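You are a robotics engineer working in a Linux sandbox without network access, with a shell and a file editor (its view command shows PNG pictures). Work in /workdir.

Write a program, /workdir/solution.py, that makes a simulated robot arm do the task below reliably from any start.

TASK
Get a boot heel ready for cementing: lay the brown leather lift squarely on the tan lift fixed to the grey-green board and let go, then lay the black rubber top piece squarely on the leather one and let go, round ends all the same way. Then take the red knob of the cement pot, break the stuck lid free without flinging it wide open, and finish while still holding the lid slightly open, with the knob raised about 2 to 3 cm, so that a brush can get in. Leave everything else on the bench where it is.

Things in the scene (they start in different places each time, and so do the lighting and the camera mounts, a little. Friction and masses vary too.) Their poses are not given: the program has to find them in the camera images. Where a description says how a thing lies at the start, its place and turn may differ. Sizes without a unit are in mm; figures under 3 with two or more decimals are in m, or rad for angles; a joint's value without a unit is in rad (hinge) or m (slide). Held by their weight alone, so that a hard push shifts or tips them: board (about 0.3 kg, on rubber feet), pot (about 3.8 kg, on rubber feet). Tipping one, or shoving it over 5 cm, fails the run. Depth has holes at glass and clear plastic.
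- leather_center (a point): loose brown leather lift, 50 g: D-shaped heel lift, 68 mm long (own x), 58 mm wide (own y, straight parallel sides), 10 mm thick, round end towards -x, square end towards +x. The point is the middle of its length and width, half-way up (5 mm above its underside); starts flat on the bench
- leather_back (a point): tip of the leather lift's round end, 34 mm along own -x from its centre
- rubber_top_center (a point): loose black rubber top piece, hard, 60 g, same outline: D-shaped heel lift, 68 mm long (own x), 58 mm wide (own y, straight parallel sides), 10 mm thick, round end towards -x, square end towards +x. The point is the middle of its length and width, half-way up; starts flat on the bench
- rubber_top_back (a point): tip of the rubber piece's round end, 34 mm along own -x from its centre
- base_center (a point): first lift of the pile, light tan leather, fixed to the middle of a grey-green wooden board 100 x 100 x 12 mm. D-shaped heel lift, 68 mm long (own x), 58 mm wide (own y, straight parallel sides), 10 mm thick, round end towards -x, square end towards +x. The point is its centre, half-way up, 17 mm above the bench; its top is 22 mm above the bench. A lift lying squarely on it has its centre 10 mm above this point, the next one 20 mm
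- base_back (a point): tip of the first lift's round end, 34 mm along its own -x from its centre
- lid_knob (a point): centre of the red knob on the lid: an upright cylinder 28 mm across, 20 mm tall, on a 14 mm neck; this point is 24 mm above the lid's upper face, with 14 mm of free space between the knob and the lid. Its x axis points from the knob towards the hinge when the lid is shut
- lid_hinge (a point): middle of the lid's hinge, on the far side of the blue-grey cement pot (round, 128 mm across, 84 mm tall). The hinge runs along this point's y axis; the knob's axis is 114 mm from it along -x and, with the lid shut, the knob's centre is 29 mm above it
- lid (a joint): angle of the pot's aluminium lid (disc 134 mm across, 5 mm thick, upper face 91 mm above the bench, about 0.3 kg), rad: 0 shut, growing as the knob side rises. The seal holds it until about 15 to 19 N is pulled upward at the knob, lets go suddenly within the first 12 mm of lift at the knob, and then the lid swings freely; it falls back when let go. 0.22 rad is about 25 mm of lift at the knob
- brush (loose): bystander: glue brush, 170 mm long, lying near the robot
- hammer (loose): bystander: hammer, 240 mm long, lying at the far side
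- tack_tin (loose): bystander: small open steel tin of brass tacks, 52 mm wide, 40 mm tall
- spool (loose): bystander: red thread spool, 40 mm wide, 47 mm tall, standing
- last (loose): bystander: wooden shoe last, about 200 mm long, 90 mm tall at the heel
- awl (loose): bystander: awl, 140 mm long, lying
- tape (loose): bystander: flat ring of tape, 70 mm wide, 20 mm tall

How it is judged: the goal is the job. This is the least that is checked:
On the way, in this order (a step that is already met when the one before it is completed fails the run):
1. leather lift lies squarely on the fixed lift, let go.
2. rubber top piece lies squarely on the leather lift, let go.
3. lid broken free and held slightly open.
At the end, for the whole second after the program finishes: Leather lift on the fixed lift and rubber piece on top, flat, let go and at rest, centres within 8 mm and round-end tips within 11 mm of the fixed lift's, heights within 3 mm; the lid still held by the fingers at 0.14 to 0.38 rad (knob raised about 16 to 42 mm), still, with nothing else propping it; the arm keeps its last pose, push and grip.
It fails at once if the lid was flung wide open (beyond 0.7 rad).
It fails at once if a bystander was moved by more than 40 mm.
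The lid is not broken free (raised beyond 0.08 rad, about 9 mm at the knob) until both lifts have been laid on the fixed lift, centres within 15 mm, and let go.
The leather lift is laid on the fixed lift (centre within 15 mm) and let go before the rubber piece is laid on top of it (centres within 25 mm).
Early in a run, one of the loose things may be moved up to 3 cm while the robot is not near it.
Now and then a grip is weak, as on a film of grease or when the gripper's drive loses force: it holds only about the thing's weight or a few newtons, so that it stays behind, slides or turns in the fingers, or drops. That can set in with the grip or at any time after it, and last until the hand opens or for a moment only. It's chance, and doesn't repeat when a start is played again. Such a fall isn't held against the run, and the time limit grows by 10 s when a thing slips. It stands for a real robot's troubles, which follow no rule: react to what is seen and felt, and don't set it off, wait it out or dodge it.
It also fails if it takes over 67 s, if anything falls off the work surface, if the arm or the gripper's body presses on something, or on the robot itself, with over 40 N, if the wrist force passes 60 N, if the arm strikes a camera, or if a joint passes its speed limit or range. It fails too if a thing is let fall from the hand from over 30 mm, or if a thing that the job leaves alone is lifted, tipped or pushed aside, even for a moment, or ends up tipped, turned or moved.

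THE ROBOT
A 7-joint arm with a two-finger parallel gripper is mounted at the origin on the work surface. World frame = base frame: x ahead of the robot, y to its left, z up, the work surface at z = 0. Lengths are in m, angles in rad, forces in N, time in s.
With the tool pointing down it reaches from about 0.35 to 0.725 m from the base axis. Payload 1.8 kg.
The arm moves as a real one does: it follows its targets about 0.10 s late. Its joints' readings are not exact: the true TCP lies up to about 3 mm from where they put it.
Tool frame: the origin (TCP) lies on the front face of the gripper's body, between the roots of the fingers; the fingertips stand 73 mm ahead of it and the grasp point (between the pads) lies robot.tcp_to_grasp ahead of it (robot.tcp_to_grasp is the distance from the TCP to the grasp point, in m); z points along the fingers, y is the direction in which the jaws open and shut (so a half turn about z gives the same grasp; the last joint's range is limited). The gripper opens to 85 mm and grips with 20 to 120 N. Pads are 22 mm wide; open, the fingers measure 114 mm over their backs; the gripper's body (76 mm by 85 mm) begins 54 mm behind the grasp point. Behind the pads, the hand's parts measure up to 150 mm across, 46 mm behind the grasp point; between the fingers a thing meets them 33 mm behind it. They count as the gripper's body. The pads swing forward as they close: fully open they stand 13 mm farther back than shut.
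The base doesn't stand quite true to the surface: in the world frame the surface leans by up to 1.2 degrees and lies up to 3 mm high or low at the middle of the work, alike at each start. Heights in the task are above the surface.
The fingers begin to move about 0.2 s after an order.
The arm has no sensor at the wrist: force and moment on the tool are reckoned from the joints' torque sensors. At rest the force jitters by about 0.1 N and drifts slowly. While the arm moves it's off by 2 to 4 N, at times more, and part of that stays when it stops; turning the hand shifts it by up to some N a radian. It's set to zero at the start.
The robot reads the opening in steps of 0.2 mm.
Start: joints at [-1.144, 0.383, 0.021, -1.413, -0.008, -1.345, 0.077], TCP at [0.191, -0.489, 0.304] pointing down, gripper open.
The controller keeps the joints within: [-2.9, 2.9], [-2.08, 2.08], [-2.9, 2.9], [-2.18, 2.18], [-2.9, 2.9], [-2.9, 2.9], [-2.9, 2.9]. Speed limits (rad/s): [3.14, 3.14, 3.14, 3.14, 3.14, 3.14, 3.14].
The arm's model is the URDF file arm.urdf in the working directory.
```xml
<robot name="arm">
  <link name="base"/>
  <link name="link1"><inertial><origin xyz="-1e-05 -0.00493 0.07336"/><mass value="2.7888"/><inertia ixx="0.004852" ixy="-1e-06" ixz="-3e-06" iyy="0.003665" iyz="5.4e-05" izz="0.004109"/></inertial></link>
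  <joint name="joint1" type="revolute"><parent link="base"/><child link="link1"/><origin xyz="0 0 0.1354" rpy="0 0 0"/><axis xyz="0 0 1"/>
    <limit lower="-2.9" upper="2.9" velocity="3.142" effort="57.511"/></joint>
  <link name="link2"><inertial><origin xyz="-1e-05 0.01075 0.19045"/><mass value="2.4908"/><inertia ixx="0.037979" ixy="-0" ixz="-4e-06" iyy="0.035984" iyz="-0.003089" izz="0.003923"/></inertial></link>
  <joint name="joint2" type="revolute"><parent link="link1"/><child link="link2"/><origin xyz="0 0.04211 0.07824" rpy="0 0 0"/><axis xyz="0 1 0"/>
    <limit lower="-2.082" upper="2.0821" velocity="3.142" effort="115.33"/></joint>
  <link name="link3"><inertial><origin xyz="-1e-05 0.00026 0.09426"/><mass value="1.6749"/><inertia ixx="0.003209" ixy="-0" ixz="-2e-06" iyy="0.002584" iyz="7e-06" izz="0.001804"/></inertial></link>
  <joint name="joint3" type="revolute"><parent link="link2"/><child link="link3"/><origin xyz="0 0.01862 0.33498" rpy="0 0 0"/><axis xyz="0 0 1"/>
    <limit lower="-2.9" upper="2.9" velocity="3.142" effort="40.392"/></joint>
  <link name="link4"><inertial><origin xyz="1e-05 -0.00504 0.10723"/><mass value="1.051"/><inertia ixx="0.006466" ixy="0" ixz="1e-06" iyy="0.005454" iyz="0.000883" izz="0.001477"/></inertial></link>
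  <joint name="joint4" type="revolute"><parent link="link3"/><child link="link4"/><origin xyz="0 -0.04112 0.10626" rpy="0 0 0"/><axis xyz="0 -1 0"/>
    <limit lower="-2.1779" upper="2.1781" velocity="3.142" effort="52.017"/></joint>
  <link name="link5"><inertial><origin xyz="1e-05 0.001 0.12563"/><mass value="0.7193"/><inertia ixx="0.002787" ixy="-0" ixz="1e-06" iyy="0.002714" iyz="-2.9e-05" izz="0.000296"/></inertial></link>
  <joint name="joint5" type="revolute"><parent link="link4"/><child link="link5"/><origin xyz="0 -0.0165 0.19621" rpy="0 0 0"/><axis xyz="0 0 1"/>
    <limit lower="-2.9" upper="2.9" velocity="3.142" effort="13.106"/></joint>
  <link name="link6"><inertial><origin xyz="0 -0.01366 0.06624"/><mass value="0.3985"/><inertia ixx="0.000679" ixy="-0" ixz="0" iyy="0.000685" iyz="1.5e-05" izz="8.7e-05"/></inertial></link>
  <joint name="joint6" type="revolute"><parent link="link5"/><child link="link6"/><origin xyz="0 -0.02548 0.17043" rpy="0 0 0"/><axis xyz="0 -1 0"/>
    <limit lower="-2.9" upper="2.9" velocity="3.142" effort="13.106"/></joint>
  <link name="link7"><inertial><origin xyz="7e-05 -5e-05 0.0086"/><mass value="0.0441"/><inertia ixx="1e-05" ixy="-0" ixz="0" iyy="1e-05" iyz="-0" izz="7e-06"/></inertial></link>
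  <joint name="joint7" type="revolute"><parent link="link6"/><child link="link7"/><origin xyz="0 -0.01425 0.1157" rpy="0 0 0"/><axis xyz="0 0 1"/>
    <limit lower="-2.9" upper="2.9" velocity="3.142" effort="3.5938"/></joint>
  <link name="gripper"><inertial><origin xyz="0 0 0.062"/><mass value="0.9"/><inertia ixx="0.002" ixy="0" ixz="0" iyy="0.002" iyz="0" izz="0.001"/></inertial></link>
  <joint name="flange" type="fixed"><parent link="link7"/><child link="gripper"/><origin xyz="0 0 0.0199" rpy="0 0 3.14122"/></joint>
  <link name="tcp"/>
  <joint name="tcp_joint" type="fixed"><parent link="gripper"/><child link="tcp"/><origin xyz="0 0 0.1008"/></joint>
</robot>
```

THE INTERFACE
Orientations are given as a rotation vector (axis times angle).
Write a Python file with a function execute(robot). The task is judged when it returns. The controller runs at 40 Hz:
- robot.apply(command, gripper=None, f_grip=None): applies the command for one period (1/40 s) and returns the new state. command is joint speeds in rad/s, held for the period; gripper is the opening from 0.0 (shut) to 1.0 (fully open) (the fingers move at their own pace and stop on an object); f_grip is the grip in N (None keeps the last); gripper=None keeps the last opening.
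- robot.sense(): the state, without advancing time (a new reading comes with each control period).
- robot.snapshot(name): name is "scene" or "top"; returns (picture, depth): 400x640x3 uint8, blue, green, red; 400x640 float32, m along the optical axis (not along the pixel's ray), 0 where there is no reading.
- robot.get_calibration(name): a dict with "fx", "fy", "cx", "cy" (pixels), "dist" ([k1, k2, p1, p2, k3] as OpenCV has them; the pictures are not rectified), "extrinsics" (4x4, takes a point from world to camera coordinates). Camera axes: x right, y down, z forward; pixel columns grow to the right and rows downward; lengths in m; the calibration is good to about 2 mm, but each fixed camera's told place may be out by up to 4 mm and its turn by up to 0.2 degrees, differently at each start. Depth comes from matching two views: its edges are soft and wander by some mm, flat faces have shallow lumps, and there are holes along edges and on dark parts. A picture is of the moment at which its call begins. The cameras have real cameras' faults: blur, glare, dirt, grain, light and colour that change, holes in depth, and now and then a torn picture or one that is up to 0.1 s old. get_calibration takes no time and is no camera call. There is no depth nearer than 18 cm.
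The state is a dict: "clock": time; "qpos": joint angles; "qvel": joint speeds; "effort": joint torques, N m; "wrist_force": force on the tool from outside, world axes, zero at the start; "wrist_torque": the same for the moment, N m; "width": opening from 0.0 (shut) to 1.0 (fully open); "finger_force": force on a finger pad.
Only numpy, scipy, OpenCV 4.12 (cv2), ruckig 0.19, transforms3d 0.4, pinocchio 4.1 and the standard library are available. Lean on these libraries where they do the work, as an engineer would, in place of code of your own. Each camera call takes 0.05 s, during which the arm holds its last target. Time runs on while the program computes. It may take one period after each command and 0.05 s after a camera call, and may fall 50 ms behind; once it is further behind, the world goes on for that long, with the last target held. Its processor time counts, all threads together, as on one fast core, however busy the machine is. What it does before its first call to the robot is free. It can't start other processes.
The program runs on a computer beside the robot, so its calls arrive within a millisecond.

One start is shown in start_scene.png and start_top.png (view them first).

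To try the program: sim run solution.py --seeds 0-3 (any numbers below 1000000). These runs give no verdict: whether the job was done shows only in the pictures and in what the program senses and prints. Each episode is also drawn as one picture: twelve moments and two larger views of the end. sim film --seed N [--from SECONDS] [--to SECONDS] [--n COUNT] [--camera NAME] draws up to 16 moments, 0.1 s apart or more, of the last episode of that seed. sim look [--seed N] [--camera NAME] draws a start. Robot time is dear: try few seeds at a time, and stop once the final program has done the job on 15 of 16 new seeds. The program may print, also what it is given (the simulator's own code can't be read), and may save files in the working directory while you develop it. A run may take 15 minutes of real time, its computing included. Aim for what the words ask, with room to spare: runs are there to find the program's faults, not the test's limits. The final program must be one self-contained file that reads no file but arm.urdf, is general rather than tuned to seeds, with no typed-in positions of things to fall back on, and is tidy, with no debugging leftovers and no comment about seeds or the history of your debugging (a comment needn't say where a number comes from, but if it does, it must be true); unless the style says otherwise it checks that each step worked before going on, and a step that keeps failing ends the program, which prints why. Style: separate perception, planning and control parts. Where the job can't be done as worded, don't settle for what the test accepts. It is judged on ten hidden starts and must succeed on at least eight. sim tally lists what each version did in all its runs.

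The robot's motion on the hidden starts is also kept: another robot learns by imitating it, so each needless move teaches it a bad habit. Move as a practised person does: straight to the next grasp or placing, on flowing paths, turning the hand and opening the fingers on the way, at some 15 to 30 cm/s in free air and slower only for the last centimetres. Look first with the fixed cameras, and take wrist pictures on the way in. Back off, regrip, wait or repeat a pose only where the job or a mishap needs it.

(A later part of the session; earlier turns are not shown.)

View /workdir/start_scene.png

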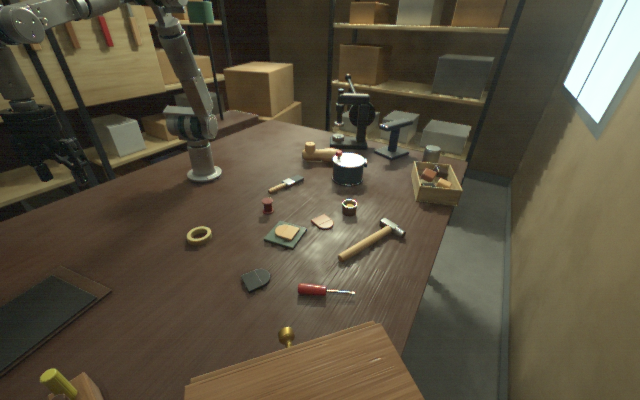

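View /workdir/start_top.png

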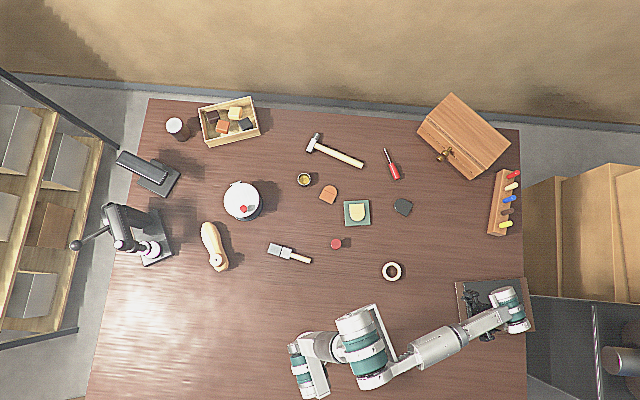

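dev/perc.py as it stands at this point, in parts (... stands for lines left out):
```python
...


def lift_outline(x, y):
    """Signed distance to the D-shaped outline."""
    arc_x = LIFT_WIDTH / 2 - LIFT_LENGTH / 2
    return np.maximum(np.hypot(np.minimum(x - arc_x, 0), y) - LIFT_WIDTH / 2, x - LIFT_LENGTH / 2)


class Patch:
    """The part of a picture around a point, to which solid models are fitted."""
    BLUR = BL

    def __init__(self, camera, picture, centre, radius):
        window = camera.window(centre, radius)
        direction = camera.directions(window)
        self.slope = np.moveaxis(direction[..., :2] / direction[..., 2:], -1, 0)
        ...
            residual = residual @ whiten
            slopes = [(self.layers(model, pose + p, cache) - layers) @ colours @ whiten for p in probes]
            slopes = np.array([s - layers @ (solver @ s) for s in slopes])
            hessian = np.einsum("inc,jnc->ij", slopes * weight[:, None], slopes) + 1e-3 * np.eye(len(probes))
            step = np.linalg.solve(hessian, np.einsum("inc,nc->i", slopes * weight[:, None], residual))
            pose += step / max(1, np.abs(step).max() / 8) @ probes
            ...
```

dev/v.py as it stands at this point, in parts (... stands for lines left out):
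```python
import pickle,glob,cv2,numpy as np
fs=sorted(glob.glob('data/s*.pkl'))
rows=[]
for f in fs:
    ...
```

```bash
cd /workdir; cat > solution.py <<'E'
"""Stack two heel lifts on the fixed one, then hold the cement pot's lid ajar.

Parts: perception (pictures -> poses), planning (poses -> grasps and strokes),
control (strokes -> joint speeds) and the job, which runs the steps and checks each one.

Units are m, rad, N and s. Poses are in the bench frame, whose z = 0 is the bench top.
A thing's pose is (x, y, yaw). The hand's pose is (x, y, z, yaw, pitch) of the point
where the shut fingertips meet; the jaws close across the yaw direction.
"""
import copy
import math
from dataclasses import dataclass

import cv2
import numpy as np
import pinocchio as pin
import ruckig
from scipy.spatial.transform import Rotation

# The things
LIFT_LENGTH, LIFT_WIDTH, LIFT_THICK = 0.068, 0.058, 0.010
LIFT_CENTROID = 0.0028              # from the centre towards the square end
BOARD_SIDE, BOARD_THICK = 0.100, 0.012
BASE_TOP = BOARD_THICK + LIFT_THICK
POT_RADIUS, LID_RADIUS, LID_THICK, LID_TOP = 0.064, 0.067, 0.005, 0.091
KNOB_RADIUS, KNOB_TALL, KNOB_HEIGHT = 0.014, 0.020, 0.115
KNOB_TO_HINGE, KNOB_OVER_HINGE = 0.114, 0.029

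# The robot
PERIOD = 1 / 40
ARM_LAG, FINGER_LAG = 0.10, 0.20
TCP_TO_TIP = 0.073
FULL_OPENING, PAD_WIDTH, FINGER_THICK = 0.085, 0.022, 0.0145
LINKAGE_HEIGHT, LINKAGE_REACH = 0.036, 0.035    # above the fingertips, beyond the pad's face
REACH = (0.33, 0.76)

# The job
FREE_SPEED, CLOSE_SPEED, TOUCH_SPEED, TURN_SPEED = 0.28, 0.10, 0.025, 2.0
LOOK_HEIGHT = 0.085                 # from here up, the hand does not hide what lies below it
HOVER = 0.016                       # gap under a carried lift while it is lined up
TIP_GAP = 0.002                     # fingertips above a gripped lift's underside
LIFT_GRIP, KNOB_GRIP = 40.0, 80.0
KNOB_OPENING = 0.056
LID_AJAR, LID_BAND = 0.225, 0.045
CENTRE_TOLERANCE, TIP_TOLERANCE = 0.0045, 0.0065
TRIES = 4


class JobError(Exception):
    """A step cannot be done; the message says why."""


def wrap(angle):
    return (angle + np.pi) % (2 * np.pi) - np.pi


def heading(yaw):
    return np.array([math.cos(yaw), math.sin(yaw)])


def to_local(x, y, pose):
    """Coordinates along and across a thing at pose."""
    x, y, c, s = x - float(pose[0]), y - float(pose[1]), math.cos(pose[2]), math.sin(pose[2])
    return c * x + s * y, c * y - s * x


def bench_frame(plane):
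    """Rotation and origin, in the world, of the frame on the plane z = a x + b y + c."""
    rotation = Rotation.align_vectors([[-plane[0], -plane[1], 1]], [[0, 0, 1]])[0]
    return rotation.as_matrix(), np.array([0, 0, plane[2]])


def pad_setback(opening):
    """How far the fingertips stand back from their shut position (they swing on 57.5 mm links)."""
    return 0.0572 - math.sqrt(0.0575 ** 2 - (opening / 2 - 0.0055) ** 2)


# ======================================================================== perception

def lift_outline(x, y):
    """Signed distance to the D-shaped outline."""
    arc_x = (LIFT_WIDTH - LIFT_LENGTH) / 2
    return np.maximum(np.hypot(np.minimum(x - arc_x, 0), y) - LIFT_WIDTH / 2, x - LIFT_LENGTH / 2)


def box_outline(length, width):
    return lambda x, y: np.maximum(np.abs(x) - length / 2, np.abs(y) - width / 2)


def disc_outline(radius):
    return lambda x, y: np.hypot(x, y) - radius


@dataclass
class Prism:
    """An upright solid. Without a pose of its own it stands at the pose being fitted."""
    outline: object
    bottom: float
    top: float
    pose: object = None


def lift_model(bottom, pose=None):
    return [Prism(lift_outline, bottom, bottom + LIFT_THICK, pose)]


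def base_model(pose=None):
    return [Prism(box_outline(BOARD_SIDE, BOARD_SIDE), 0, BOARD_THICK, pose)] + lift_model(BOARD_THICK, pose)


def pot_model(pose=None):
    return [Prism(disc_outline(POT_RADIUS), 0, LID_TOP - LID_THICK, pose),
            Prism(disc_outline(LID_RADIUS), LID_TOP - LID_THICK, LID_TOP, pose)]


def hand_model(hand, opening):
    """Two fingers and the linkage above them."""
    pose, tips = hand[[0, 1, 3]], hand[2] + pad_setback(opening)
    finger = box_outline(PAD_WIDTH, FINGER_THICK * 0.6)
    return [Prism(lambda x, y: finger(x, np.abs(y) - opening / 2 - FINGER_THICK * 0.3), tips, tips + 0.045, pose),
            Prism(box_outline(0.027, opening + 2 * LINKAGE_REACH), tips + LINKAGE_HEIGHT, tips + 0.11, pose)]


@dataclass
class Picture:
    colour: np.ndarray
    depth: np.ndarray

    @classmethod
    def merged(cls, frames):
        """Average of several frames; of three or more, each pixel's extremes are left out."""
        colours = np.array([frame[0] for frame in frames])
        depths = np.array([frame[1] for frame in frames])
        total, count = colours.sum(0, dtype=np.float32), len(frames)
        if count >= 3:
            total, count = total - colours.max(0) - colours.min(0), count - 2
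        return cls(total / count, depths.sum(0) / np.maximum((depths > 0).sum(0, dtype=np.float32), 1))


class Camera:
    """Geometry of one fixed camera, in the world frame until it is moved into another."""

    def __init__(self, calibration):
        c = calibration
        self.matrix = np.array([[c["fx"], 0, c["cx"]], [0, c["fy"], c["cy"]], [0, 0, 1]])
        self.distortion = np.asarray(c["dist"], float)
        extrinsics = np.asarray(c["extrinsics"], float)
        self.rotation = extrinsics[:3, :3].T
        self.position = -self.rotation @ extrinsics[:3, 3]
        grid = np.dstack(np.meshgrid(np.arange(82) * 8 - 4.5, np.arange(52) * 8 - 4.5))
        coarse = cv2.undistortPoints(grid.reshape(-1, 1, 2), self.matrix, self.distortion).reshape(grid.shape)
        rays = cv2.resize(coarse, None, fx=8, fy=8)[8:-8, 8:-8]
        self.rays = np.dstack([rays, np.ones(rays.shape[:2])]).astype(np.float32)

    def in_frame(self, rotation, origin):
        moved = copy.copy(self)
        moved.rotation, moved.position = rotation.T @ self.rotation, rotation.T @ (self.position - origin)
        return moved

    def directions(self, window):
        return self.rays[window] @ self.rotation.T.astype(np.float32)

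    def points(self, picture, window=np.s_[:, :]):
        depth = picture.depth[window]
        return (self.directions(window) * depth[..., None] + self.position.astype(np.float32))[depth > 0]

    def project(self, points):
        local = (np.reshape(points, (-1, 3)) - self.position) @ self.rotation
        return cv2.projectPoints(local, np.zeros(3), np.zeros(3), self.matrix, self.distortion)[0][:, 0]

    def window(self, centre, radius):
        """The pixels that cover a level circle."""
        pixels = self.project([np.add(centre, (*radius * heading(a), 0)) for a in np.arange(12) * np.pi / 6])
        (u0, v0), (u1, v1) = np.maximum(pixels.min(0) - 2, 0).astype(int), (pixels.max(0) + 4).astype(int)
        return np.s_[v0:v1, u0:u1]

    def bench_plane(self, picture):
        """(a, b, c) of the bench top z = a x + b y + c, from depth."""
        p = self.points(picture, np.s_[::2, ::2]).astype(float)
        p = p[(np.hypot(p[:, 0], p[:, 1]) < 0.8) & (p[:, 0] > 0.15) & (np.abs(p[:, 2]) < 0.035)]
        if len(p) < 500:
            raise JobError("a camera gives no depth on the bench")
        design, near = np.c_[p[:, :2], np.ones(len(p))], np.ones(len(p), bool)
        for band in (0.010, 0.006, 0.005, 0.005, 0.005):
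            plane = np.linalg.solve(design[near].T @ design[near], design[near].T @ p[near, 2])
            near = np.abs(design @ plane - p[:, 2]) < band
        return plane


@dataclass
class Fit:
    pose: np.ndarray
    information: np.ndarray     # inverse covariance of x, y and yaw
    match: float                # how much better the picture is explained with the thing than without
    colour: np.ndarray          # of its top face


class Patch:
    """The part of a picture around a point, to which solid models are fitted.

    A model is drawn as one soft mask per face. The faces' colours are solved for, so the
    lighting need not be known, and residuals are whitened, so shadows count for little.
    """
    PROBES = np.diag([5e-4, 5e-4, 0.015])
    BEST_ACCURACY = np.diag([4e-4, 4e-4, 0.008]) ** 2

    def __init__(self, camera, picture, centre, radius):
        window = camera.window(centre, radius)
        direction = camera.directions(window)
        self.slope = np.moveaxis(direction[..., :2] / direction[..., 2:], -1, 0)
        self.foot = (camera.position[:2, None, None] - self.slope * camera.position[2]).astype(np.float32)
        x, y = self._at_height(centre[2]) - np.float32(centre[:2])[:, None, None]
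        self.pixel = float(max(np.hypot(np.diff(x, axis=k), np.diff(y, axis=k)).mean() for k in (0, 1)))
        self.used = np.hypot(x, y) < radius
        self.image = cv2.GaussianBlur(picture.colour[window], (0, 0), 0.5).astype(float)
        self.background = [np.ones_like(x), x / radius, y / radius]
        view = self.slope.mean((1, 2))
        self.lean = float(np.linalg.norm(view))
        self.sideways = (x * view[1] - y * view[0]) / (self.lean * radius)

    def _at_height(self, z):
        return self.foot + np.float32(z) * self.slope

    def _distances(self, prism, pose):
        """From each pixel's ray to the prism's top face, and to the whole prism."""
        levels = np.linspace(prism.top, prism.bottom, 2 + int((prism.top - prism.bottom) * self.lean / 0.006))
        distances = [prism.outline(*to_local(*self._at_height(z), pose)) for z in levels]
        return distances[0], np.min(distances, 0)

    def _faces(self, prism, pose):
        """The prism's silhouette, and masks for its top, its sides, their shading and edge blur."""
        to_top, to_whole = (d / self.pixel for d in self._distances(prism, pose))
        top, whole, wide = (np.clip(0.5 - d, 0, 1) for d in (to_top, to_whole, to_top / 4))
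        return whole, [top, whole - top, (whole - top) * self.sideways, wide - top]

    def _draw(self, model, pose, fixed):
        """Pixels by masks. Later prisms hide earlier ones; fixed keeps the faces that do not move."""
        masks = self.background
        for index, prism in enumerate(model):
            if prism.pose is not None and index not in fixed:
                fixed[index] = self._faces(prism, prism.pose)
            whole, faces = fixed.get(index) or self._faces(prism, pose)
            masks = [mask * (1 - whole) for mask in masks] + faces
        return cv2.GaussianBlur(np.dstack(masks), (5, 5), 0.85)[self.used].astype(float)

    @staticmethod
    def _colour_solver(masks, weight):
        weighted = masks.T * weight
        return np.linalg.solve(weighted @ masks + 1e-3 * np.eye(masks.shape[1]), weighted)

    def ignore(self, prisms, margin):
        for prism in prisms:
            self.used &= self._distances(prism, prism.pose)[1] > margin
        return self

    def misfits(self, model, poses):
        pixels, fixed, misfits = self.image[self.used], {}, []
        for pose in poses:
            masks = self._draw(model, pose, fixed)
            residual = pixels - masks @ (self._colour_solver(masks, 1.0) @ pixels)
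            misfits.append(np.linalg.slogdet(residual.T @ residual / max(len(pixels), 1) + 0.5 * np.eye(3))[1])
        return np.array(misfits)

    def fit(self, model, start, turn=True, rounds=10):
        """Robust Gauss-Newton fit of the pose; the yaw is kept unless turn is set."""
        pixels, fixed, pose = self.image[self.used], {}, np.array(start, float)
        if len(pixels) < 60:
            return Fit(pose, np.eye(3), 0.0, np.zeros(3))
        probes, weight = self.PROBES[:3 if turn else 2], np.ones(len(pixels))
        for _ in range(rounds):
            masks = self._draw(model, pose, fixed)
            solver = self._colour_solver(masks, weight)
            colours = solver @ pixels
            residual = pixels - masks @ colours
            noise = (residual.T * weight) @ residual / weight.sum() + 0.5 * np.eye(3)
            whiten = np.linalg.cholesky(np.linalg.inv(noise))
            residual = residual @ whiten
            slopes = [(self._draw(model, pose + probe, fixed) - masks) @ colours @ whiten for probe in probes]
            slopes = np.array([slope - masks @ (solver @ slope) for slope in slopes])
            weighted = slopes * weight[:, None]
            hessian = np.einsum("inc,jnc->ij", weighted, slopes) + 1e-3 * np.eye(len(probes))
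            step = np.linalg.solve(hessian, np.einsum("inc,nc->i", weighted, residual))
            pose += step / max(1, np.abs(step).max() / 8) @ probes
            weight = 1 / (1 + (residual ** 2).sum(1) / 12)
            if np.abs(step).max() < 0.15:
                break
        without = self.misfits([prism for prism in model if prism.pose is not None], [pose])[0]
        covariance = 9 * probes.T @ np.linalg.inv(hessian) @ probes + self.BEST_ACCURACY
        return Fit(pose, np.linalg.inv(covariance), without - self.misfits(model, [pose])[0], colours[-4])


def fit_any_turn(patches, model, xy):
    """Fit a model ending in a lift, near xy but of unknown yaw, in each of the patches."""
    scenery = [prism for prism in model if prism.pose is not None]
    blob = scenery + [Prism(disc_outline(LIFT_LENGTH / 2), model[-1].bottom, model[-1].top)]
    starts = []
    for patch in patches:
        middle = patch.fit(blob, (*xy, 0), turn=False, rounds=6).pose[:2]
        starts.append([(*(middle - LIFT_CENTROID * heading(yaw)), yaw) for yaw in np.arange(24) * np.pi / 12])
    best = np.argmin(sum(patch.misfits(model, poses) for patch, poses in zip(patches, starts)))
    return [patch.fit(model, poses[best]) for patch, poses in zip(patches, starts)]


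def fuse(fits):
    """The pose that best agrees with fits from several cameras."""
    first = fits[0].pose
    offsets = [np.r_[fit.pose[:2] - first[:2], wrap(fit.pose[2] - first[2])] for fit in fits]
    return first + np.linalg.solve(sum(fit.information for fit in fits),
                                   sum(fit.information @ offset for fit, offset in zip(fits, offsets)))


class BenchMap:
    """Bird's-eye grids of height and colour, for finding roughly where things are."""
    CELL = 0.004
    X, Y = np.meshgrid(np.arange(0.0, 0.86, CELL), np.arange(-0.66, 0.66, CELL), indexing="ij")
    DEPTH_WEIGHT = {"top": 1.0, "scene": 4.0}

    def __init__(self, cameras, pictures):
        """The colour comes from the first of the pictures, the heights from all."""
        self.total, self.count = np.zeros((2, *self.X.shape), np.float32)
        for name, picture in pictures.items():
            p = cameras[name].points(picture)
            i, j = np.rint((p[:, :2] - (self.X[0, 0], self.Y[0, 0])) / self.CELL).astype(int).T
            keep = (i >= 0) & (i < self.X.shape[0]) & (j >= 0) & (j < self.X.shape[1]) & (np.abs(p[:, 2] - 0.07) < 0.09)
            cells = i[keep] * self.X.shape[1] + j[keep]
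            for grid, values in ((self.total, p[keep, 2]), (self.count, None)):
                grid += self.DEPTH_WEIGHT[name] * np.bincount(cells, values, self.X.size).reshape(self.X.shape)
        name = next(iter(pictures))
        cells = [(90, 110), (90, 220), (180, 110), (180, 220)]
        pixels = cameras[name].project([(self.X[cell], self.Y[cell], LIFT_THICK) for cell in cells])
        warp = cv2.getPerspectiveTransform(np.float32(pixels), np.float32([cell[::-1] for cell in cells]))
        self.colour = cv2.warpPerspective(pictures[name].colour, warp, self.X.shape[::-1])

    @classmethod
    def kernel(cls, outer, inner=-1.0):
        n = int(outer / cls.CELL)
        radius = np.hypot(*np.mgrid[-n:n + 1, -n:n + 1]) * cls.CELL
        return ((radius <= outer) & (radius > inner)).astype(np.uint8)

    def mean(self, grid, *ring):
        kernel = self.kernel(*ring).astype(np.float32)
        return cv2.filter2D(grid, -1, kernel / kernel.sum())

    def height(self, *ring):
        count = self.mean(self.count, *ring)
        return np.where(count > 1e-3, self.mean(self.total, *ring) / np.maximum(count, 1e-3), 0)

    def contrast(self):
        """Colour of a lift-sized spot less that of its surroundings."""
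        return self.mean(self.colour, 0.026) - self.mean(self.colour, 0.056, 0.044)

    def distance(self, xy):
        return np.hypot(self.X - xy[0], self.Y - xy[1])

    def peaks(self, score, count):
        reach = self.distance((0, 0))
        score = np.where((reach > REACH[0]) & (reach < REACH[1]) & (self.X > 0.15), score, 0)
        for _ in range(count):
            best = score.argmax()
            if score.flat[best] <= 0:
                return
            xy = np.array([self.X.flat[best], self.Y.flat[best]])
            yield xy
            score[self.distance(xy) < 0.045] = 0


def bell(value, middle, spread):
    return np.exp(-0.5 * ((value - middle) / spread) ** 2)


@dataclass
class Piece:
    """A loose lift, as last seen."""
    name: str
    pose: np.ndarray
    seen: Fit                   # by the scene camera
    colour: np.ndarray          # in the top camera
    bottom: float = 0.0         # height of its underside


class Eyes:
    """Finds and measures things with the two fixed cameras."""
    SURE, LEAST = 2.3, 1.0      # match per camera

    def __init__(self, robot):
        self.robot = robot
        self.cameras = {name: Camera(robot.get_calibration(name)) for name in ("top", "scene")}
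        self.plane = self.heights = self.base = self.leather = self.rubber = self.knob = self.shut_lid = None
        self.laid = []

    def picture(self, name, frames=1):
        return Picture.merged([self.robot.snapshot(name) for _ in range(frames)])

    def pictures(self, frames=3):
        """From both cameras, with more frames of a grainy one."""
        pictures = {}
        for name in self.cameras:
            shots = [self.robot.snapshot(name) for _ in range(frames)]
            if np.median(cv2.absdiff(shots[0][0], shots[-1][0])[::4, ::4]) > 9:
                shots += [self.robot.snapshot(name) for _ in range(frames)]
            pictures[name] = Picture.merged(shots)
        return pictures

    def _patches(self, pictures, centre, radius):
        return [Patch(self.cameras[name], picture, centre, radius) for name, picture in pictures.items()]

    def _scenery(self, xy):
        """The board and the lifts laid on it, if they are near xy."""
        if np.linalg.norm(xy - self.base[:2]) > 0.16:
            return []
        return base_model(self.base) + [lift_model(piece.bottom, piece.pose)[0] for piece in self.laid]

    def _first_fitting(self, what, places, fit_at):
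        """The fits at the first place where the match is sure, or else the best passable ones."""
        best, best_match = None, self.LEAST
        for xy in places:
            fits = fit_at(xy)
            match = np.mean([fit.match for fit in fits])
            if match > best_match:
                best, best_match = fits, match
            if match > self.SURE:
                break
        if best is None:
            raise JobError(f"cannot find the {what}")
        return best

    def survey(self):
        """Find the bench top and everything the job needs."""
        pictures = self.pictures()
        planes = {name: camera.bench_plane(pictures[name]) for name, camera in self.cameras.items()}
        self.cameras = {name: camera.in_frame(*bench_frame(planes[name])) for name, camera in self.cameras.items()}
        self.plane = 0.35 * planes["top"] + 0.65 * planes["scene"]
        self.base = self._find_base(pictures)
        chart = BenchMap(self.cameras, pictures)
        self.heights = chart.height(0.005)
        self.leather, self.rubber = self._find_pieces(chart, pictures)
        self.knob = self._find_knob(chart, pictures["top"])
        self.shut_lid = pictures["scene"]

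    def _find_base(self, pictures):
        """Also shifts the cameras, whose told places are a little out, to agree on the fixed lift."""
        chart = BenchMap(self.cameras, pictures)
        green = chart.colour[..., 1] - chart.colour[..., 2]
        score = (bell(chart.height(0.022), BASE_TOP, 0.006) * bell(chart.height(0.048, 0.040), BOARD_THICK, 0.005)
                 * (chart.mean(green, 0.048, 0.038) - chart.mean(green, 0.09, 0.075)))
        fits = self._first_fitting("fixed lift", chart.peaks(score, 3), lambda xy: fit_any_turn(
            self._patches(pictures, (*xy, BOARD_THICK), 0.08), base_model(), xy))
        middle = np.mean([fit.pose[:2] for fit in fits], 0)
        for camera, fit in zip(self.cameras.values(), fits):
            camera.position[:2] += middle - fit.pose[:2]
            fit.pose[:2] = middle
        return fuse(fits)

    def _find_pieces(self, chart, pictures):
        blue, green, red = cv2.split(chart.contrast())
        flat = (bell(chart.height(0.022), LIFT_THICK, 0.0045) * bell(chart.height(0.048, 0.040).clip(0.002), 0.002, 0.005)
                * (chart.distance(self.base) > 0.07))
        pieces = []
        for name, likeness in (("leather lift", red - blue), ("rubber top piece", (green - red) * (green < 25))):
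            top, scene = self._first_fitting(name, chart.peaks(flat * likeness, 4), lambda xy: fit_any_turn(
                self._patches(pictures, (*xy, LIFT_THICK), 0.058), lift_model(0), xy))
            pieces.append(Piece(name, fuse([top, scene]), scene, top.colour))
            flat = flat * (chart.distance(top.pose) > 0.05)
        if pieces[0].colour[2] <= pieces[1].colour[2]:
            raise JobError("cannot tell the leather lift from the rubber top piece")
        return pieces

    def _find_knob(self, chart, picture):
        """The knob's pose; its yaw points over the lid's middle to the hinge."""
        camera = self.cameras["top"]
        lid_height = chart.height(0.05)
        score = bell(lid_height, LID_TOP, 0.015) * (lid_height - chart.height(0.095, 0.08))
        lid = self._first_fitting("cement pot", chart.peaks(score, 1), lambda xy: [
            Patch(camera, picture, (*xy, LID_TOP), 0.085).fit(pot_model(), (*xy, 0), turn=False)])[0].pose
        top = KNOB_HEIGHT + KNOB_TALL / 2
        ring = np.array([(*(lid[:2] + r * heading(a)), top) for r in (0.04, 0.05) for a in np.arange(60) * np.pi / 30])
        blue, green, red = cv2.split(cv2.GaussianBlur(picture.colour, (0, 0), 2))
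        u, v = np.rint(camera.project(ring)).astype(int).T
        reddest = ring[np.argmax((red - (green + blue) / 2)[v, u])]
        model = pot_model(lid) + [Prism(disc_outline(KNOB_RADIUS), top - KNOB_TALL, top)]
        knob = Patch(camera, picture, reddest, 0.028).fit(model, (*reddest[:2], 0), turn=False)
        inward = lid[:2] - knob.pose[:2]
        if knob.match < self.LEAST or not 0.035 < np.linalg.norm(inward) < 0.055:
            raise JobError("cannot find the knob on the lid")
        return np.r_[knob.pose[:2], math.atan2(inward[1], inward[0])]

    def _view(self, picture, xy, bottom, radius, hand):
        patch = Patch(self.cameras["scene"], picture, (*xy[:2], bottom + LIFT_THICK), radius)
        return patch.ignore(hand, 0.005)

    def still_there(self, piece, picture, hand):
        """Whether the scene camera sees the piece lying where it was."""
        patch = self._view(picture, piece.pose, piece.bottom, 0.058, hand)
        fit = patch.fit(lift_model(piece.bottom), piece.seen.pose, rounds=5)
        return (fit.match > 0.4 * piece.seen.match and np.linalg.norm(fit.pose[:2] - piece.seen.pose[:2]) < 0.003
                and abs(wrap(fit.pose[2] - piece.seen.pose[2])) < 0.12)

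    def follow(self, piece, hand):
        """Find a piece that has shifted a little on the bench; False if it is not seen for sure."""
        picture = self.picture("scene", 3)
        chart = BenchMap(self.cameras, {"scene": picture})
        score = np.linalg.norm(chart.contrast(), axis=2) * (chart.distance(piece.pose) < 0.045)
        places = [piece.pose[:2], *chart.peaks(score * bell(chart.height(0.022), LIFT_THICK, 0.005), 2)]
        fit = max((fit_any_turn([self._view(picture, xy, 0, 0.058, hand)], lift_model(0), xy)[0] for xy in places),
                  key=lambda fit: fit.match)
        if fit.match < max(0.6 * piece.seen.match, 1.5):
            return False
        piece.pose, piece.seen = fit.pose, fit
        return True

    def search(self, piece, near):
        """Find a piece lying at any height within some way of near, with the hand out of view."""
        pictures = self.pictures()
        chart = BenchMap(self.cameras, pictures)
        height = chart.height(0.018)
        unlike = np.linalg.norm(chart.mean(chart.colour, 0.022) - piece.colour, axis=2)
        score = bell(chart.distance(near), 0, 0.15) * ((height > 0.005) & (height < 0.06)) / (20 + unlike)

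        def fit_at(xy):
            bottom = max(float(height.flat[chart.distance(xy).argmin()]) - LIFT_THICK, 0)
            for _ in range(2):
                patches = self._patches(pictures, (*xy, bottom + LIFT_THICK), 0.058)
                fits = fit_any_turn(patches, self._scenery(xy) + lift_model(bottom), xy)
                # Fits made at a wrong height part along the cameras' lines of sight.
                parting = patches[0].slope.mean((1, 2)) - patches[1].slope.mean((1, 2))
                rise = float(np.clip(parting @ (fits[1].pose[:2] - fits[0].pose[:2]) / (parting @ parting), -0.01, 0.01))
                xy, bottom = fits[0].pose[:2], max(bottom + rise, 0)
            for patch, fit in zip(patches, fits):
                fit.pose[:2] += rise * patch.slope.mean((1, 2))
            likeness = 1 / (1 + (np.linalg.norm(fits[0].colour - piece.colour) / 80) ** 2)
            return likeness * sum(fit.match for fit in fits), fits, bottom

        match, fits, bottom = max(map(fit_at, chart.peaks(score, 3)), key=lambda found: found[0], default=(0, [], 0))
        if match < 0.8:
            raise JobError(f"cannot find the {piece.name} again")
        piece.pose, piece.seen, piece.bottom = fuse(fits), fits[1], bottom if bottom > 0.003 else 0.0

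    def over_stack(self, picture, expected, bottom, hand, turn):
        """Pose of a lift on or just over the stack, between the fingers; None if it is not made out."""
        patch = self._view(picture, expected, bottom, 0.066, hand)
        model = self._scenery(self.base[:2]) + lift_model(bottom)
        starts = [np.r_[expected[:2] + slide * heading(expected[2]), expected[2]] for slide in np.arange(-3, 4) * 0.005]
        fit = patch.fit(model, starts[np.argmin(patch.misfits(model, starts))], turn)
        return fit.pose if fit.match > 0.5 else None

    def lid_angle(self, hand):
        """From depth on the lid, against that when it was shut; None if too little of it shows."""
        camera, hinge = self.cameras["scene"], np.r_[self.knob[:2] + KNOB_TO_HINGE * heading(self.knob[2]), self.knob[2]]

        def slope(picture):
            p = camera.points(picture, camera.window((*hinge[:2], LID_TOP + 0.01), 0.15))
            x, y = to_local(p[:, 0], p[:, 1], hinge)
            z = p[:, 2] - (KNOB_HEIGHT - KNOB_OVER_HINGE)
            radius, angle = np.hypot(x, z), np.arctan2(z, -x)
            clear = np.abs(to_local(p[:, 0], p[:, 1], hand[[0, 1, 3]])[0]) > 0.03
            keep = clear & (np.hypot(radius - LID_RADIUS, y) < 0.052) & (radius > 0.04) & (angle > -0.08) & (angle < 0.5)
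            angle = angle[keep] - np.arcsin(LID_THICK / radius[keep])
            if len(angle) < 20:
                return None
            densest = angle[np.argmax((np.abs(angle - angle[:, None]) < 0.04).sum(1))]
            return float(np.median(angle[np.abs(angle - densest) < 0.06]))

        now, shut = slope(self.picture("scene", 2)), slope(self.shut_lid)
        return None if now is None else now - (shut or 0.0)


# ========================================================================== planning

class Stroke:
    """A jerk-limited straight change of the hand's pose. Strokes that overlap in time add up."""

    def __init__(self, change, start=0.0, speed=FREE_SPEED):
        self.change, self.start = np.array(change, float), start
        length = max(np.linalg.norm(self.change[:3]), abs(self.change[3]) * FREE_SPEED / TURN_SPEED, 1e-6)
        limits = ruckig.InputParameter(1)
        limits.current_position, limits.target_position = [0.0], [1.0]
        limits.max_velocity, limits.max_acceleration, limits.max_jerk = [speed / length], [1.2 / length], [7 / length]
        self.profile = ruckig.Trajectory(1)
        ruckig.Ruckig(1).calculate(limits, self.profile)

    @property
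    def end(self):
        return self.start + self.profile.duration

    def progress(self, time):
        return self.profile.at_time(min(max(time - self.start, 0), self.profile.duration))[0][0]

    def at(self, time):
        return self.change * self.progress(time)


class Swing(Stroke):
    """A stroke that turns the hand with the lid, about the hinge."""

    def __init__(self, hand, knob, angle, speed):
        super().__init__((0, 0, KNOB_TO_HINGE * angle, 0, 0), speed=speed)
        inward = heading(knob[2])
        self.lever = hand[:3] - np.r_[knob[:2] + KNOB_TO_HINGE * inward, KNOB_HEIGHT - KNOB_OVER_HINGE]
        self.turn = angle * np.array([-inward[1], inward[0], 0])
        self.pitch = angle * np.sign(inward @ heading(hand[3]))

    def at(self, time):
        share = self.progress(time)
        return np.r_[Rotation.from_rotvec(share * self.turn).apply(self.lever) - self.lever, 0, share * self.pitch]


def vertical(rise, start=0.0, speed=FREE_SPEED):
    return Stroke((0, 0, rise, 0, 0), start, speed)


@dataclass
class Grasp:
    xy: np.ndarray
    yaw: float          # of the hand at the grasp
    lay_yaw: float      # of the hand when the lift is laid
    opening: float
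    offset: float       # of the hand from the lift's centre, towards its square end


class Planner:
    """Chooses grasps and paths over a map of heights."""
    MARGIN = 0.015
    WRIST_RANGE = 2.75

    def __init__(self, heights, base, knob, wrist_zero):
        self.heights, self.base, self.knob, self.wrist_zero = heights, base, knob, wrist_zero
        solid = cv2.medianBlur(heights.astype(np.float32), 3).clip(0)
        solid[np.hypot(BenchMap.X - knob[0], BenchMap.Y - knob[1]) < KNOB_RADIUS] = KNOB_HEIGHT + KNOB_TALL / 2
        solid[np.hypot(BenchMap.X - base[0], BenchMap.Y - base[1]) < LIFT_LENGTH / 2] = BASE_TOP + LIFT_THICK
        # The radii are those of the fingers and of the linkage, with room for a thing that has been shifted.
        self.floor = self.MARGIN + np.maximum(cv2.dilate(solid, BenchMap.kernel(0.085)),
                                              cv2.dilate(solid, BenchMap.kernel(0.11)) - LINKAGE_HEIGHT)

    def _floor_at(self, poses):
        cells = np.rint((poses[:, :2] - (BenchMap.X[0, 0], BenchMap.Y[0, 0])) / BenchMap.CELL).astype(int)
        return self.floor[tuple(np.clip(cells, 0, np.array(self.floor.shape) - 1).T)]

    def route(self, start, goal, cruise=0.0):
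        """Strokes up, across and down, overlapping as much as the things below allow."""
        line = start + np.linspace(0, 1, 60)[:, None] * (goal - start)
        gone, left = (np.linalg.norm((line - end)[:, [0, 1, 3]] * (1, 1, 0.05), axis=1) for end in (start, goal))
        floor = np.where((gone > 0.003) & (left > 0.003), self._floor_at(line), -1.0)
        cruise = max(cruise, floor.max() + 0.008, goal[2])
        up, down = vertical(max(cruise - start[2], 0)), vertical(goal[2] - cruise)
        across = Stroke(goal - start - up.change - down.change)
        times = np.arange(0, across.end + PERIOD, PERIOD)
        progress = np.array([across.progress(time) for time in times])
        headroom = start[2] + progress * across.change[2] - np.interp(progress, np.linspace(0, 1, 60), floor)

        def clear(stroke, delay, rise):
            return all(room + rise + stroke.at(time + delay)[2] >= 0 for room, time in zip(headroom, times))

        while across.start < up.end and not clear(up, across.start, 0):
            across.start += PERIOD
        lead = min(down.end / 2, times[-1] / 2)
        while lead > 0 and not clear(down, lead - times[-1], up.change[2]):
            lead -= PERIOD
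        down.start = across.end - max(lead, 0)
        return [up, across, down]

    def _wrist(self, xy, yaw):
        """Angle of the last joint with the hand pointing down."""
        return self.wrist_zero + math.atan2(xy[1], xy[0]) - yaw

    def hand_yaws(self, xy, yaw):
        """The equivalent yaws of the hand at xy that the wrist can take."""
        return [y for y in wrap(yaw) + np.pi * np.arange(-4, 5) if abs(self._wrist(xy, y)) < self.WRIST_RANGE]

    def knob_yaw(self, hand_yaw):
        return min(self.hand_yaws(self.knob, self.knob[2]), key=lambda yaw: abs(yaw - hand_yaw))

    def grasp(self, piece, hand_yaw):
        """The grasp across the straight sides with the least turning and the most room for the fingers."""
        turns = [(abs(yaw - hand_yaw) + 1.2 * abs(lay - yaw), yaw, lay)
                 for yaw in self.hand_yaws(piece.pose, piece.pose[2]) for lay in self.hand_yaws(self.base, self.base[2])
                 if math.cos(yaw - piece.pose[2]) * math.cos(lay - self.base[2]) > 0]
        _, yaw, lay = min(turns)
        x, y = to_local(BenchMap.X, BenchMap.Y, piece.pose)
        near = (np.hypot(x, y) < 0.11) & (self.heights > piece.bottom + 0.008) & (lift_outline(x, y) > 0.008)
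        x, y, tall = x[near], y[near], self.heights[near] > piece.bottom + LINKAGE_HEIGHT

        def merit(option):
            offset, opening = option
            to_fingers = box_outline(PAD_WIDTH, opening + 2 * FINGER_THICK)(x - offset, y)
            to_linkage = box_outline(0.030, opening + 2 * LINKAGE_REACH)(x - offset, y)[tall]
            outside = min(to_fingers.min(initial=1.0), to_linkage.min(initial=1.0))
            return min(outside, (opening - LIFT_WIDTH) / 2) - 0.3 * (offset - 0.005)

        offset, opening = max(((offset, opening) for offset in (0.005, 0.011, 0.017)
                               for opening in (0.080, 0.076, 0.072)), key=merit)
        return Grasp(piece.pose[:2] + offset * heading(piece.pose[2]), yaw, lay, opening, offset)


# =========================================================================== control

class Arm:
    """Plays strokes on the robot, works the gripper and reports what is felt."""
    JOINTS = [0, 1, 3, 4, 5, 6]     # the third joint rests, which keeps the elbow up
    JOINT_SPEED, JOINT_MARGIN = 2.7, 0.01

    def __init__(self, robot, model, joints, plane):
        self.robot, self.model, self.data, self.tcp = robot, model, model.createData(), model.getFrameId("tcp")
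        self.rotation, self.origin = bench_frame(plane)
        self.state, self.joints = robot.sense(), np.array(joints)
        self.time, self.strokes, self.anchor = 0.0, [], np.zeros(5)
        self.anchor = self._pose_of(self.joints)
        self.wrist_zero = self.joints[6] - self.joints[0] + self.anchor[3]
        self.order, self.grip = FULL_OPENING, LIFT_GRIP
        self.forces = [self.state["wrist_force"][2]]

    def _tcp(self, joints):
        pin.framesForwardKinematics(self.model, self.data, joints)
        return self.data.oMf[self.tcp]

    def _pose_of(self, joints):
        tcp, near = self._tcp(joints), self.target[3]
        tip = self.rotation.T @ (tcp.translation + TCP_TO_TIP * tcp.rotation[:, 2] - self.origin)
        x, y, z = self.rotation.T @ tcp.rotation[:, 0]
        return np.r_[tip, near + wrap(math.atan2(y, x) - near), -math.asin(z)]

    def _joints_for(self, pose):
        rotation = self.rotation @ pin.rpy.rpyToMatrix(np.pi, pose[4], pose[3])
        position = self.rotation @ pose[:3] + self.origin - TCP_TO_TIP * rotation[:, 2]
        joints = self.joints.copy()
        for _ in range(3):
            jacobian = pin.computeFrameJacobian(self.model, self.data, joints, self.tcp, pin.LOCAL_WORLD_ALIGNED)
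            jacobian, tcp = jacobian[:, self.JOINTS], self._tcp(joints)
            error = np.r_[position - tcp.translation, pin.log3(rotation @ tcp.rotation.T)]
            joints[self.JOINTS] += np.linalg.solve(jacobian.T @ jacobian + 1e-4 * np.eye(6), jacobian.T @ error)
        return np.clip(joints, self.model.lowerPositionLimit + self.JOINT_MARGIN,
                       self.model.upperPositionLimit - self.JOINT_MARGIN)

    def target_at(self, time):
        return self.anchor + sum(stroke.at(time) for stroke in self.strokes)

    @property
    def target(self):
        return self.target_at(self.time)

    @property
    def goal(self):
        return self.target_at(math.inf)

    @property
    def end(self):
        return max((stroke.end for stroke in self.strokes), default=self.time)

    @property
    def pose(self):
        return self._pose_of(self.state["qpos"])

    @property
    def opening(self):
        return self.state["width"] * FULL_OPENING

    @property
    def push(self):
        """Recent rise of the upward force on the hand, which is free of the sensor's drift."""
        return np.mean(self.forces[-2:]) - np.median(self.forces[-16:])

    def model_of_hand(self):
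        self.state = self.robot.sense()
        return hand_model(self.pose, self.opening)

    def holds(self, width):
        return abs(self.opening - width) < 0.007

    def firm(self):
        return self.state["finger_force"] > 0.5 * self.grip

    def correct_frame(self, error):
        """Take in that the hand is really this much further (x, y, z) than was reckoned."""
        self.origin = self.origin - self.rotation @ error
        self.anchor[:3] += error

    def step(self, pace=1.0):
        self.time += pace * PERIOD
        speeds = (self._joints_for(self.target) - self.joints) / PERIOD
        speeds /= max(1.0, np.abs(speeds).max() / self.JOINT_SPEED)
        self.joints += speeds * PERIOD
        self.state = self.robot.apply(speeds, gripper=self.order / FULL_OPENING, f_grip=self.grip)
        self.forces.append(self.state["wrist_force"][2])

    def add(self, *strokes):
        """Begin strokes, whose starts count from now."""
        if self.time >= self.end:
            self.halt()
        for stroke in strokes:
            stroke.start += self.time
        self.strokes += strokes

    def run(self, until=None, stop=lambda: False):
        """Play to a time (by default the strokes' end); True if the stop condition came first."""
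        until = self.end if until is None else until
        while self.time < until - 1e-6:
            self.step()
            if stop():
                return True
        return False

    def wait(self, duration, stop=lambda: False):
        return self.run(self.time + duration, stop)

    def halt(self):
        self.anchor, self.strokes = self.target, []

    def brake(self):
        if self.time < self.end:
            for pace in np.linspace(1, 0, 9)[1:-1]:
                self.step(pace)
        self.halt()

    def close(self, width, grip):
        """Close on a thing; True if it is there and firmly held."""
        self.order, self.grip = 0.0, grip
        self.wait(FINGER_LAG)
        self.wait(0.45, lambda: self.opening < width - 0.007 or (self.holds(width) and self.firm()))
        self.wait(2 * PERIOD)
        return self.holds(width) and self.firm()

    def open(self, opening):
        """Open until the fingers are clear of what they held."""
        self.order, clear = opening, min(self.opening + 0.010, opening - 0.002)
        if not self.wait(1.2, lambda: self.opening > clear):
            raise JobError("the gripper does not open")


# =============================================================================== job

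class Job:
    """The steps of the task, each checked before the next."""

    def __init__(self, robot, model):
        joints = robot.sense()["qpos"]
        self.eyes = Eyes(robot)
        self.eyes.survey()
        self.arm = Arm(robot, model, joints, self.eyes.plane)
        self.planner = Planner(self.eyes.heights, self.eyes.base, self.eyes.knob, self.arm.wrist_zero)
        self.bench_felt = False

    def run(self):
        self.lay(self.eyes.leather, BASE_TOP)
        self.lay(self.eyes.rubber, BASE_TOP + LIFT_THICK)
        self.hold_lid_ajar()

    def report(self, message):
        print(f"{self.arm.state['clock']:5.1f} s  {message}")

    def travel(self, goal, cruise=0.0):
        strokes = self.planner.route(self.arm.goal, np.array(goal), cruise)
        self.arm.add(*strokes)
        return strokes

    def touching(self):
        """Whether the open fingers have met something."""
        return self.arm.state["finger_force"] > 1.5 or self.arm.push > 9.0

    # ---- the lifts

    def lay(self, piece, level):
        """Lay a piece squarely on the stack, whose top is at level."""
        for _ in range(TRIES + 1):
            trouble = self.try_to_lay(piece, level)
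            if trouble:
                self.report(f"{piece.name}: {trouble}")
            centre, tip = self.misalignment(piece)
            if centre < CENTRE_TOLERANCE and tip < TIP_TOLERANCE and abs(piece.bottom - level) < 0.004:
                piece.bottom = level
                self.eyes.laid.append(piece)
                self.report(f"{piece.name} laid: centre {centre * 1000:.1f} mm and tip {tip * 1000:.1f} mm off")
                return
        raise JobError(f"the {piece.name} could not be laid squarely ({trouble or 'it keeps lying askew'})")

    def misalignment(self, piece):
        base = self.eyes.base
        centre = piece.pose[:2] - base[:2]
        tip = centre - LIFT_LENGTH / 2 * (heading(piece.pose[2]) - heading(base[2]))
        return np.linalg.norm(centre), np.linalg.norm(tip)

    def try_to_lay(self, piece, level):
        """One pick and place, after which piece says where it lies. Returns what went wrong, if anything."""
        arm = self.arm
        grasp = self.reach_for(piece)
        if grasp is None or not self.grip_piece(piece, grasp):
            self.look_for(piece, piece.pose)
            return "not gripped"
        hang = arm.pose[2] - piece.bottom
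        if not self.carry(grasp, level + hang) or not self.set_down(grasp, level, hang):
            lost_at = arm.pose
            arm.brake()
            arm.order = grasp.opening
            if piece.bottom > 0 or np.linalg.norm(lost_at[:2] - grasp.xy) > 0.02:
                self.look_for(piece, lost_at)
            return "slipped out of the fingers"
        arm.open(grasp.opening)
        pose = self.eyes.over_stack(self.eyes.picture("scene"), self.eyes.base, level, arm.model_of_hand(), turn=True)
        if pose is not None:
            piece.pose, piece.bottom = pose, level
        if pose is None or self.misalignment(piece)[0] > CENTRE_TOLERANCE or self.misalignment(piece)[1] > TIP_TOLERANCE:
            self.look_for(piece, self.eyes.base)
            return "needed a second look"
        return None

    def look_for(self, piece, near):
        """Swing the arm out of both cameras' way and find the piece."""
        arm = self.arm
        arm.order = max(arm.order, 0.076)
        bearing = math.atan2(near[1], near[0]) + 0.4
        aside = 0.5 * heading(bearing)
        self.travel((*aside, 0.15, min(self.planner.hand_yaws(aside, arm.goal[3]), key=lambda y: abs(y - arm.goal[3])), 0))
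        arm.run(arm.end + ARM_LAG)
        self.eyes.search(piece, near)

    def reach_for(self, piece):
        """Bring the open fingers around the piece, checking on the way that it is still there."""
        arm, eyes = self.arm, self.eyes
        grasp, (_, across, down) = self.head_for(piece, LOOK_HEIGHT + 0.015)
        if piece.bottom == 0:
            arm.run(max(down.start, across.end - 0.2))
            if not eyes.still_there(piece, eyes.picture("scene"), arm.model_of_hand()):
                arm.brake()
                self.report(f"{piece.name}: not seen where it was")
                if not eyes.follow(piece, arm.model_of_hand()):
                    return None
                grasp, _ = self.head_for(piece, 0)
        if self.bench_felt:
            return None if arm.run(stop=self.touching) and self.back_off() else grasp
        arm.add(vertical(-0.020, arm.end - arm.time - 0.15, TOUCH_SPEED))
        touched = arm.run(stop=self.touching)
        arm.halt()
        error = -(arm.pose[2] + pad_setback(arm.opening))
        if not touched or error < -0.008:
            self.back_off()
            return None
        arm.correct_frame(np.array([0, 0, error]))
        self.bench_felt = True
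        arm.add(vertical(self.grip_height(piece) - arm.goal[2], speed=CLOSE_SPEED))
        return grasp

    def grip_height(self, piece):
        return piece.bottom + TIP_GAP - pad_setback(LIFT_WIDTH - 0.002)

    def head_for(self, piece, cruise):
        grasp = self.planner.grasp(piece, self.arm.goal[3])
        height = self.grip_height(piece) if self.bench_felt else 0.007 - pad_setback(grasp.opening)
        self.arm.order = grasp.opening
        return grasp, self.travel((*grasp.xy, height, grasp.yaw, 0), cruise)

    def back_off(self):
        self.arm.halt()
        self.arm.add(vertical(self.arm.pose[2] + 0.02 - self.arm.goal[2]))
        self.arm.run()
        return True

    def grip_piece(self, piece, grasp):
        arm = self.arm
        for _ in range(2):
            if arm.close(LIFT_WIDTH, LIFT_GRIP):
                return True
            missed = not arm.holds(LIFT_WIDTH)
            arm.open(grasp.opening)
            if missed:
                self.bench_felt = piece.bottom > 0
                break
            self.report(f"{piece.name}: weak grip, taking hold again")
        return False

    def piece_lost(self):
        return not self.arm.holds(LIFT_WIDTH)

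    def carry(self, grasp, height):
        """Bring the piece just over the stack; False if it is lost on the way."""
        base = self.eyes.base
        self.travel((*(base[:2] + grasp.offset * heading(base[2])), height + HOVER, grasp.lay_yaw, 0))
        return not self.arm.run(self.arm.end + ARM_LAG, self.piece_lost)

    def set_down(self, grasp, level, hang):
        """Line the piece up by sight and lower it until it rests; False if it is lost."""
        arm, base = self.arm, self.eyes.base
        along, across = heading(base[2]), heading(base[2] + np.pi / 2)
        picture, hand = self.eyes.picture("scene", 2), arm.model_of_hand()
        at, offset = arm.pose, grasp.offset
        seen = self.eyes.over_stack(picture, np.r_[at[:2] - offset * along, base[2]], at[2] - hang, hand, turn=False)
        if seen is not None:
            # The jaws centre the piece, so what is seen across them is the cameras' error against the arm.
            arm.correct_frame(np.r_[across * (across @ (seen[:2] - at[:2])), 0])
            offset = along @ (at[:2] - seen[:2])
        shift = Stroke((*(base[:2] + offset * along - arm.goal[:2]), 0, 0, 0), speed=CLOSE_SPEED)
        lower = vertical(level + hang + 0.003 - arm.goal[2], speed=CLOSE_SPEED)
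        lower.start = max(shift.end - lower.end, 0)
        arm.add(shift, lower, vertical(-0.0045, lower.end - 0.1, TOUCH_SPEED))
        arm.run(stop=lambda: self.piece_lost() or arm.push > 5.0)
        arm.halt()
        return not self.piece_lost()

    # ---- the lid

    def hold_lid_ajar(self):
        arm, knob = self.arm, self.eyes.knob
        grasp = np.r_[knob[:2], LID_TOP + 0.007, self.planner.knob_yaw(arm.goal[3]), 0]
        up, _, _ = self.travel(grasp)
        arm.run(up.end)
        arm.order = KNOB_OPENING
        for _ in range(TRIES):
            if arm.run(stop=self.touching):
                self.back_off()
                raise JobError("the fingers met something on the way to the knob")
            trouble = self.try_to_raise_lid()
            if trouble is None:
                return
            self.report(f"lid: {trouble}")
            arm.open(KNOB_OPENING)
            arm.wait(0.1)
            arm.add(Stroke(grasp - arm.goal, speed=CLOSE_SPEED))
        raise JobError(f"the lid could not be held ajar ({trouble})")

    def try_to_raise_lid(self):
        """Grip the knob and swing it up. On a mishap, leaves the lid shut and returns what went wrong."""
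        arm, knob = self.arm, self.eyes.knob
        if not arm.close(2 * KNOB_RADIUS, KNOB_GRIP):
            return "no firm grip on the knob"

        def slipping():
            return not (arm.holds(2 * KNOB_RADIUS) and arm.firm())

        first = len(arm.forces)
        arm.add(Swing(arm.goal, knob, LID_AJAR, 0.035))
        slipped = arm.run(arm.end + 2 * ARM_LAG, slipping)
        arm.brake()
        forces = arm.forces[first:]
        snapped = forces[-1] - min(forces) > 8.0
        angle = self.eyes.lid_angle(arm.pose)
        if angle is None:
            angle = abs(arm.pose[4]) if snapped and arm.holds(2 * KNOB_RADIUS) else 0.0
        arm.step()
        if not slipped and not slipping() and abs(angle - LID_AJAR) < LID_BAND:
            self.report(f"lid held ajar at {angle:.2f} rad")
            return None
        if angle > 0.03:
            arm.add(Swing(arm.goal, knob, -min(angle, abs(arm.goal[4])), 0.04))
            arm.run(stop=lambda: arm.push > 8.0)
            arm.halt()
        return f"the knob slipped (lid at {angle:.2f} rad)"


def execute(robot):
    cv2.setNumThreads(1)
    model = pin.buildModelFromUrdf("arm.urdf")
    try:
        Job(robot, model).run()
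    except JobError as error:
        print(f"Stopped: {error}.")
E
cat > dev/tail.py <<'E'


# ---- dev harness (not part of the solution)
import pickle, os
class Rec:
    def __init__(s,r): s.r=r; s.log=[]; s.shots=[]; s.tcp_to_grasp=r.tcp_to_grasp; s.cal={}; s.ev=[]; s.last=None
    def apply(s,c,gripper=None,f_grip=None):
        if gripper==0 and s.last!=0 and s.log and TRUTH: s.snapshot('top');s.snapshot('top');s.ev.append(('truth',len(s.shots),None,None))
        s.last=gripper
        st=s.r.apply(c,gripper=gripper,f_grip=f_grip); s.log.append((np.array(c),gripper,f_grip,st,s.job.arm.target,s.job.arm.pose)); return st
    def sense(s): return s.r.sense()
    def snapshot(s,n):
        st=s.r.sense(); f=s.r.snapshot(n); s.shots.append((n,st,f)); return f
    def get_calibration(s,n): s.cal[n]=s.r.get_calibration(n); return s.cal[n]
TRUTH=True
def _plain(a):
    if isinstance(a,Picture): return 'pic'
    if isinstance(a,Piece): return dict(name=a.name,pose=a.pose.copy(),bottom=a.bottom)
    if isinstance(a,list) and a and isinstance(a[0],Prism): return ('hand',_rec.job.arm.pose,_rec.job.arm.opening)
    return copy.deepcopy(a)
def _spy(name):
    f=getattr(Eyes,name)
    def g(self,*a,**k):
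        args=[_plain(x) for x in a];r=None
        try: r=f(self,*a,**k);return r
        finally: _rec.ev.append((name,len(_rec.shots),(args,k,[p.pose.copy() for p in self.laid]),(copy.deepcopy(r),[_plain(x) for x in a[:1]])))
    setattr(Eyes,name,g)
for _n in('still_there','follow','search','over_stack','lid_angle'): _spy(_n)
def execute(robot):
    global _rec
    cv2.setNumThreads(1);model=pin.buildModelFromUrdf("arm.urdf");_rec=r=Rec(robot)
    try:
        r.job=Job(r,model);HOOK(r.job);r.job.run()
    except JobError as e: print('Stopped:',e)
    finally:
        for i in range(40 if r.log else 0): r.job.arm.step()
        for n in('scene',)*3+('top',)*4: r.snapshot(n)
        r.ev.append(('end',len(r.shots),None,None))
        key='/workdir/data/r%05d_%d'%(int(abs(r.cal['top']['extrinsics'][0,3])*1e7)%100000,os.getpid());os.makedirs(key,exist_ok=True)
        pickle.dump(dict(log=r.log,cal=r.cal,ev=r.ev),open(key+'/log.pkl','wb'))
        for i in range(0,len(r.shots),25): pickle.dump(r.shots[i:i+25],open(key+'/s%03d.pkl'%i,'wb'))
        print('saved',key[14:])
def HOOK(job): pass
E
cat > dev/t3.py <<'E'
import sys,time,pickle,glob; sys.path.insert(0,'.')
from solution import *
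cv2.setNumThreads(1)
np.set_printoptions(precision=1,suppress=True,linewidth=200);U=np.array([1000,1000,57.3])
class Fake:
    def __init__(s,d): s.d=d;s.k={'top':0,'scene':0}
    def get_calibration(s,n): return s.d['cal'][n]
    def snapshot(s,n): s.k[n]+=1;return s.d[n][(s.k[n]-1)%len(s.d[n])]
if __name__=='__main__':
  for f in sorted(glob.glob('data/s*.pkl')):
    d=pickle.load(open(f,'rb'));t=time.process_time();e=Eyes(Fake(d));e.survey();t1=time.process_time()
    p=Planner(e.heights,e.base,e.knob,0.02);g=p.grasp(e.leather,-1.2);g2=p.grasp(e.rubber,g.lay_yaw);t2=time.process_time()
    r=p.route(np.array([.19,-.49,.22,-1.2,0]),np.r_[g.xy,0,g.yaw,0],.1);t3=time.process_time()
    r2=p.route(np.r_[g.xy,0,g.yaw,0],np.r_[e.base[:2],.036,g.lay_yaw,0])
    print(f[5:8],np.array([t1-t,t2-t1,t3-t2])*1000,e.base*U,e.leather.pose*U,e.rubber.pose*U,e.knob*U,g.opening,g.offset,g2.opening,g2.offset,'%.3f'%r2[0].change[2],np.array([[s.start,s.end] for s in r2]).ravel(), e.robot.k)
E
python3 dev/t3.py
```

```text
s00 [725.   65.4  13.2] [696.9  -8.4  18.1] [ 568.4 -130.2   -1. ] [521.6  85.3 291.4] [495.1 303.8 -14.3] 0.08 0.005 0.08 0.005 0.055 [0.  0.6 0.1 1.2 1.  1.4] {'top': 3, 'scene': 3}
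s01 [922.4  76.8   0.8] [ 590.3 -220.3  340.5] [564.5 -91.9 115.3] [431.1  10.7 236.5] [418.5 154.6   7.3] 0.08 0.005 0.08 0.005 0.055 [0.  0.6 0.1 1.7 1.5 2. ] {'top': 3, 'scene': 6}
s02 [896.5  65.3   0.7] [669.  -42.9   3.4] [ 519.  -293.9  224.6] [474.8  78.9 116.8] [458.5 367.2  14.6] 0.08 0.005 0.08 0.005 0.055 [0.  0.6 0.1 1.8 1.5 2. ] {'top': 3, 'scene': 3}
Traceback (most recent call last):
  File "/workdir/dev/t3.py", line 12, in <module>
    p=Planner(e.heights,e.base,e.knob,0.02);g=p.grasp(e.leather,-1.2);g2=p.grasp(e.rubber,g.lay_yaw);t2=time.process_time()
                                                                         ~~~~~~~^^^^^^^^^^^^^^^^^^^^
  File "/workdir/solution.py", line 677, in grasp
    _, yaw, lay = min(turns)
                  ~~~^^^^^^^
ValueError: min() iterable argument is empty
```

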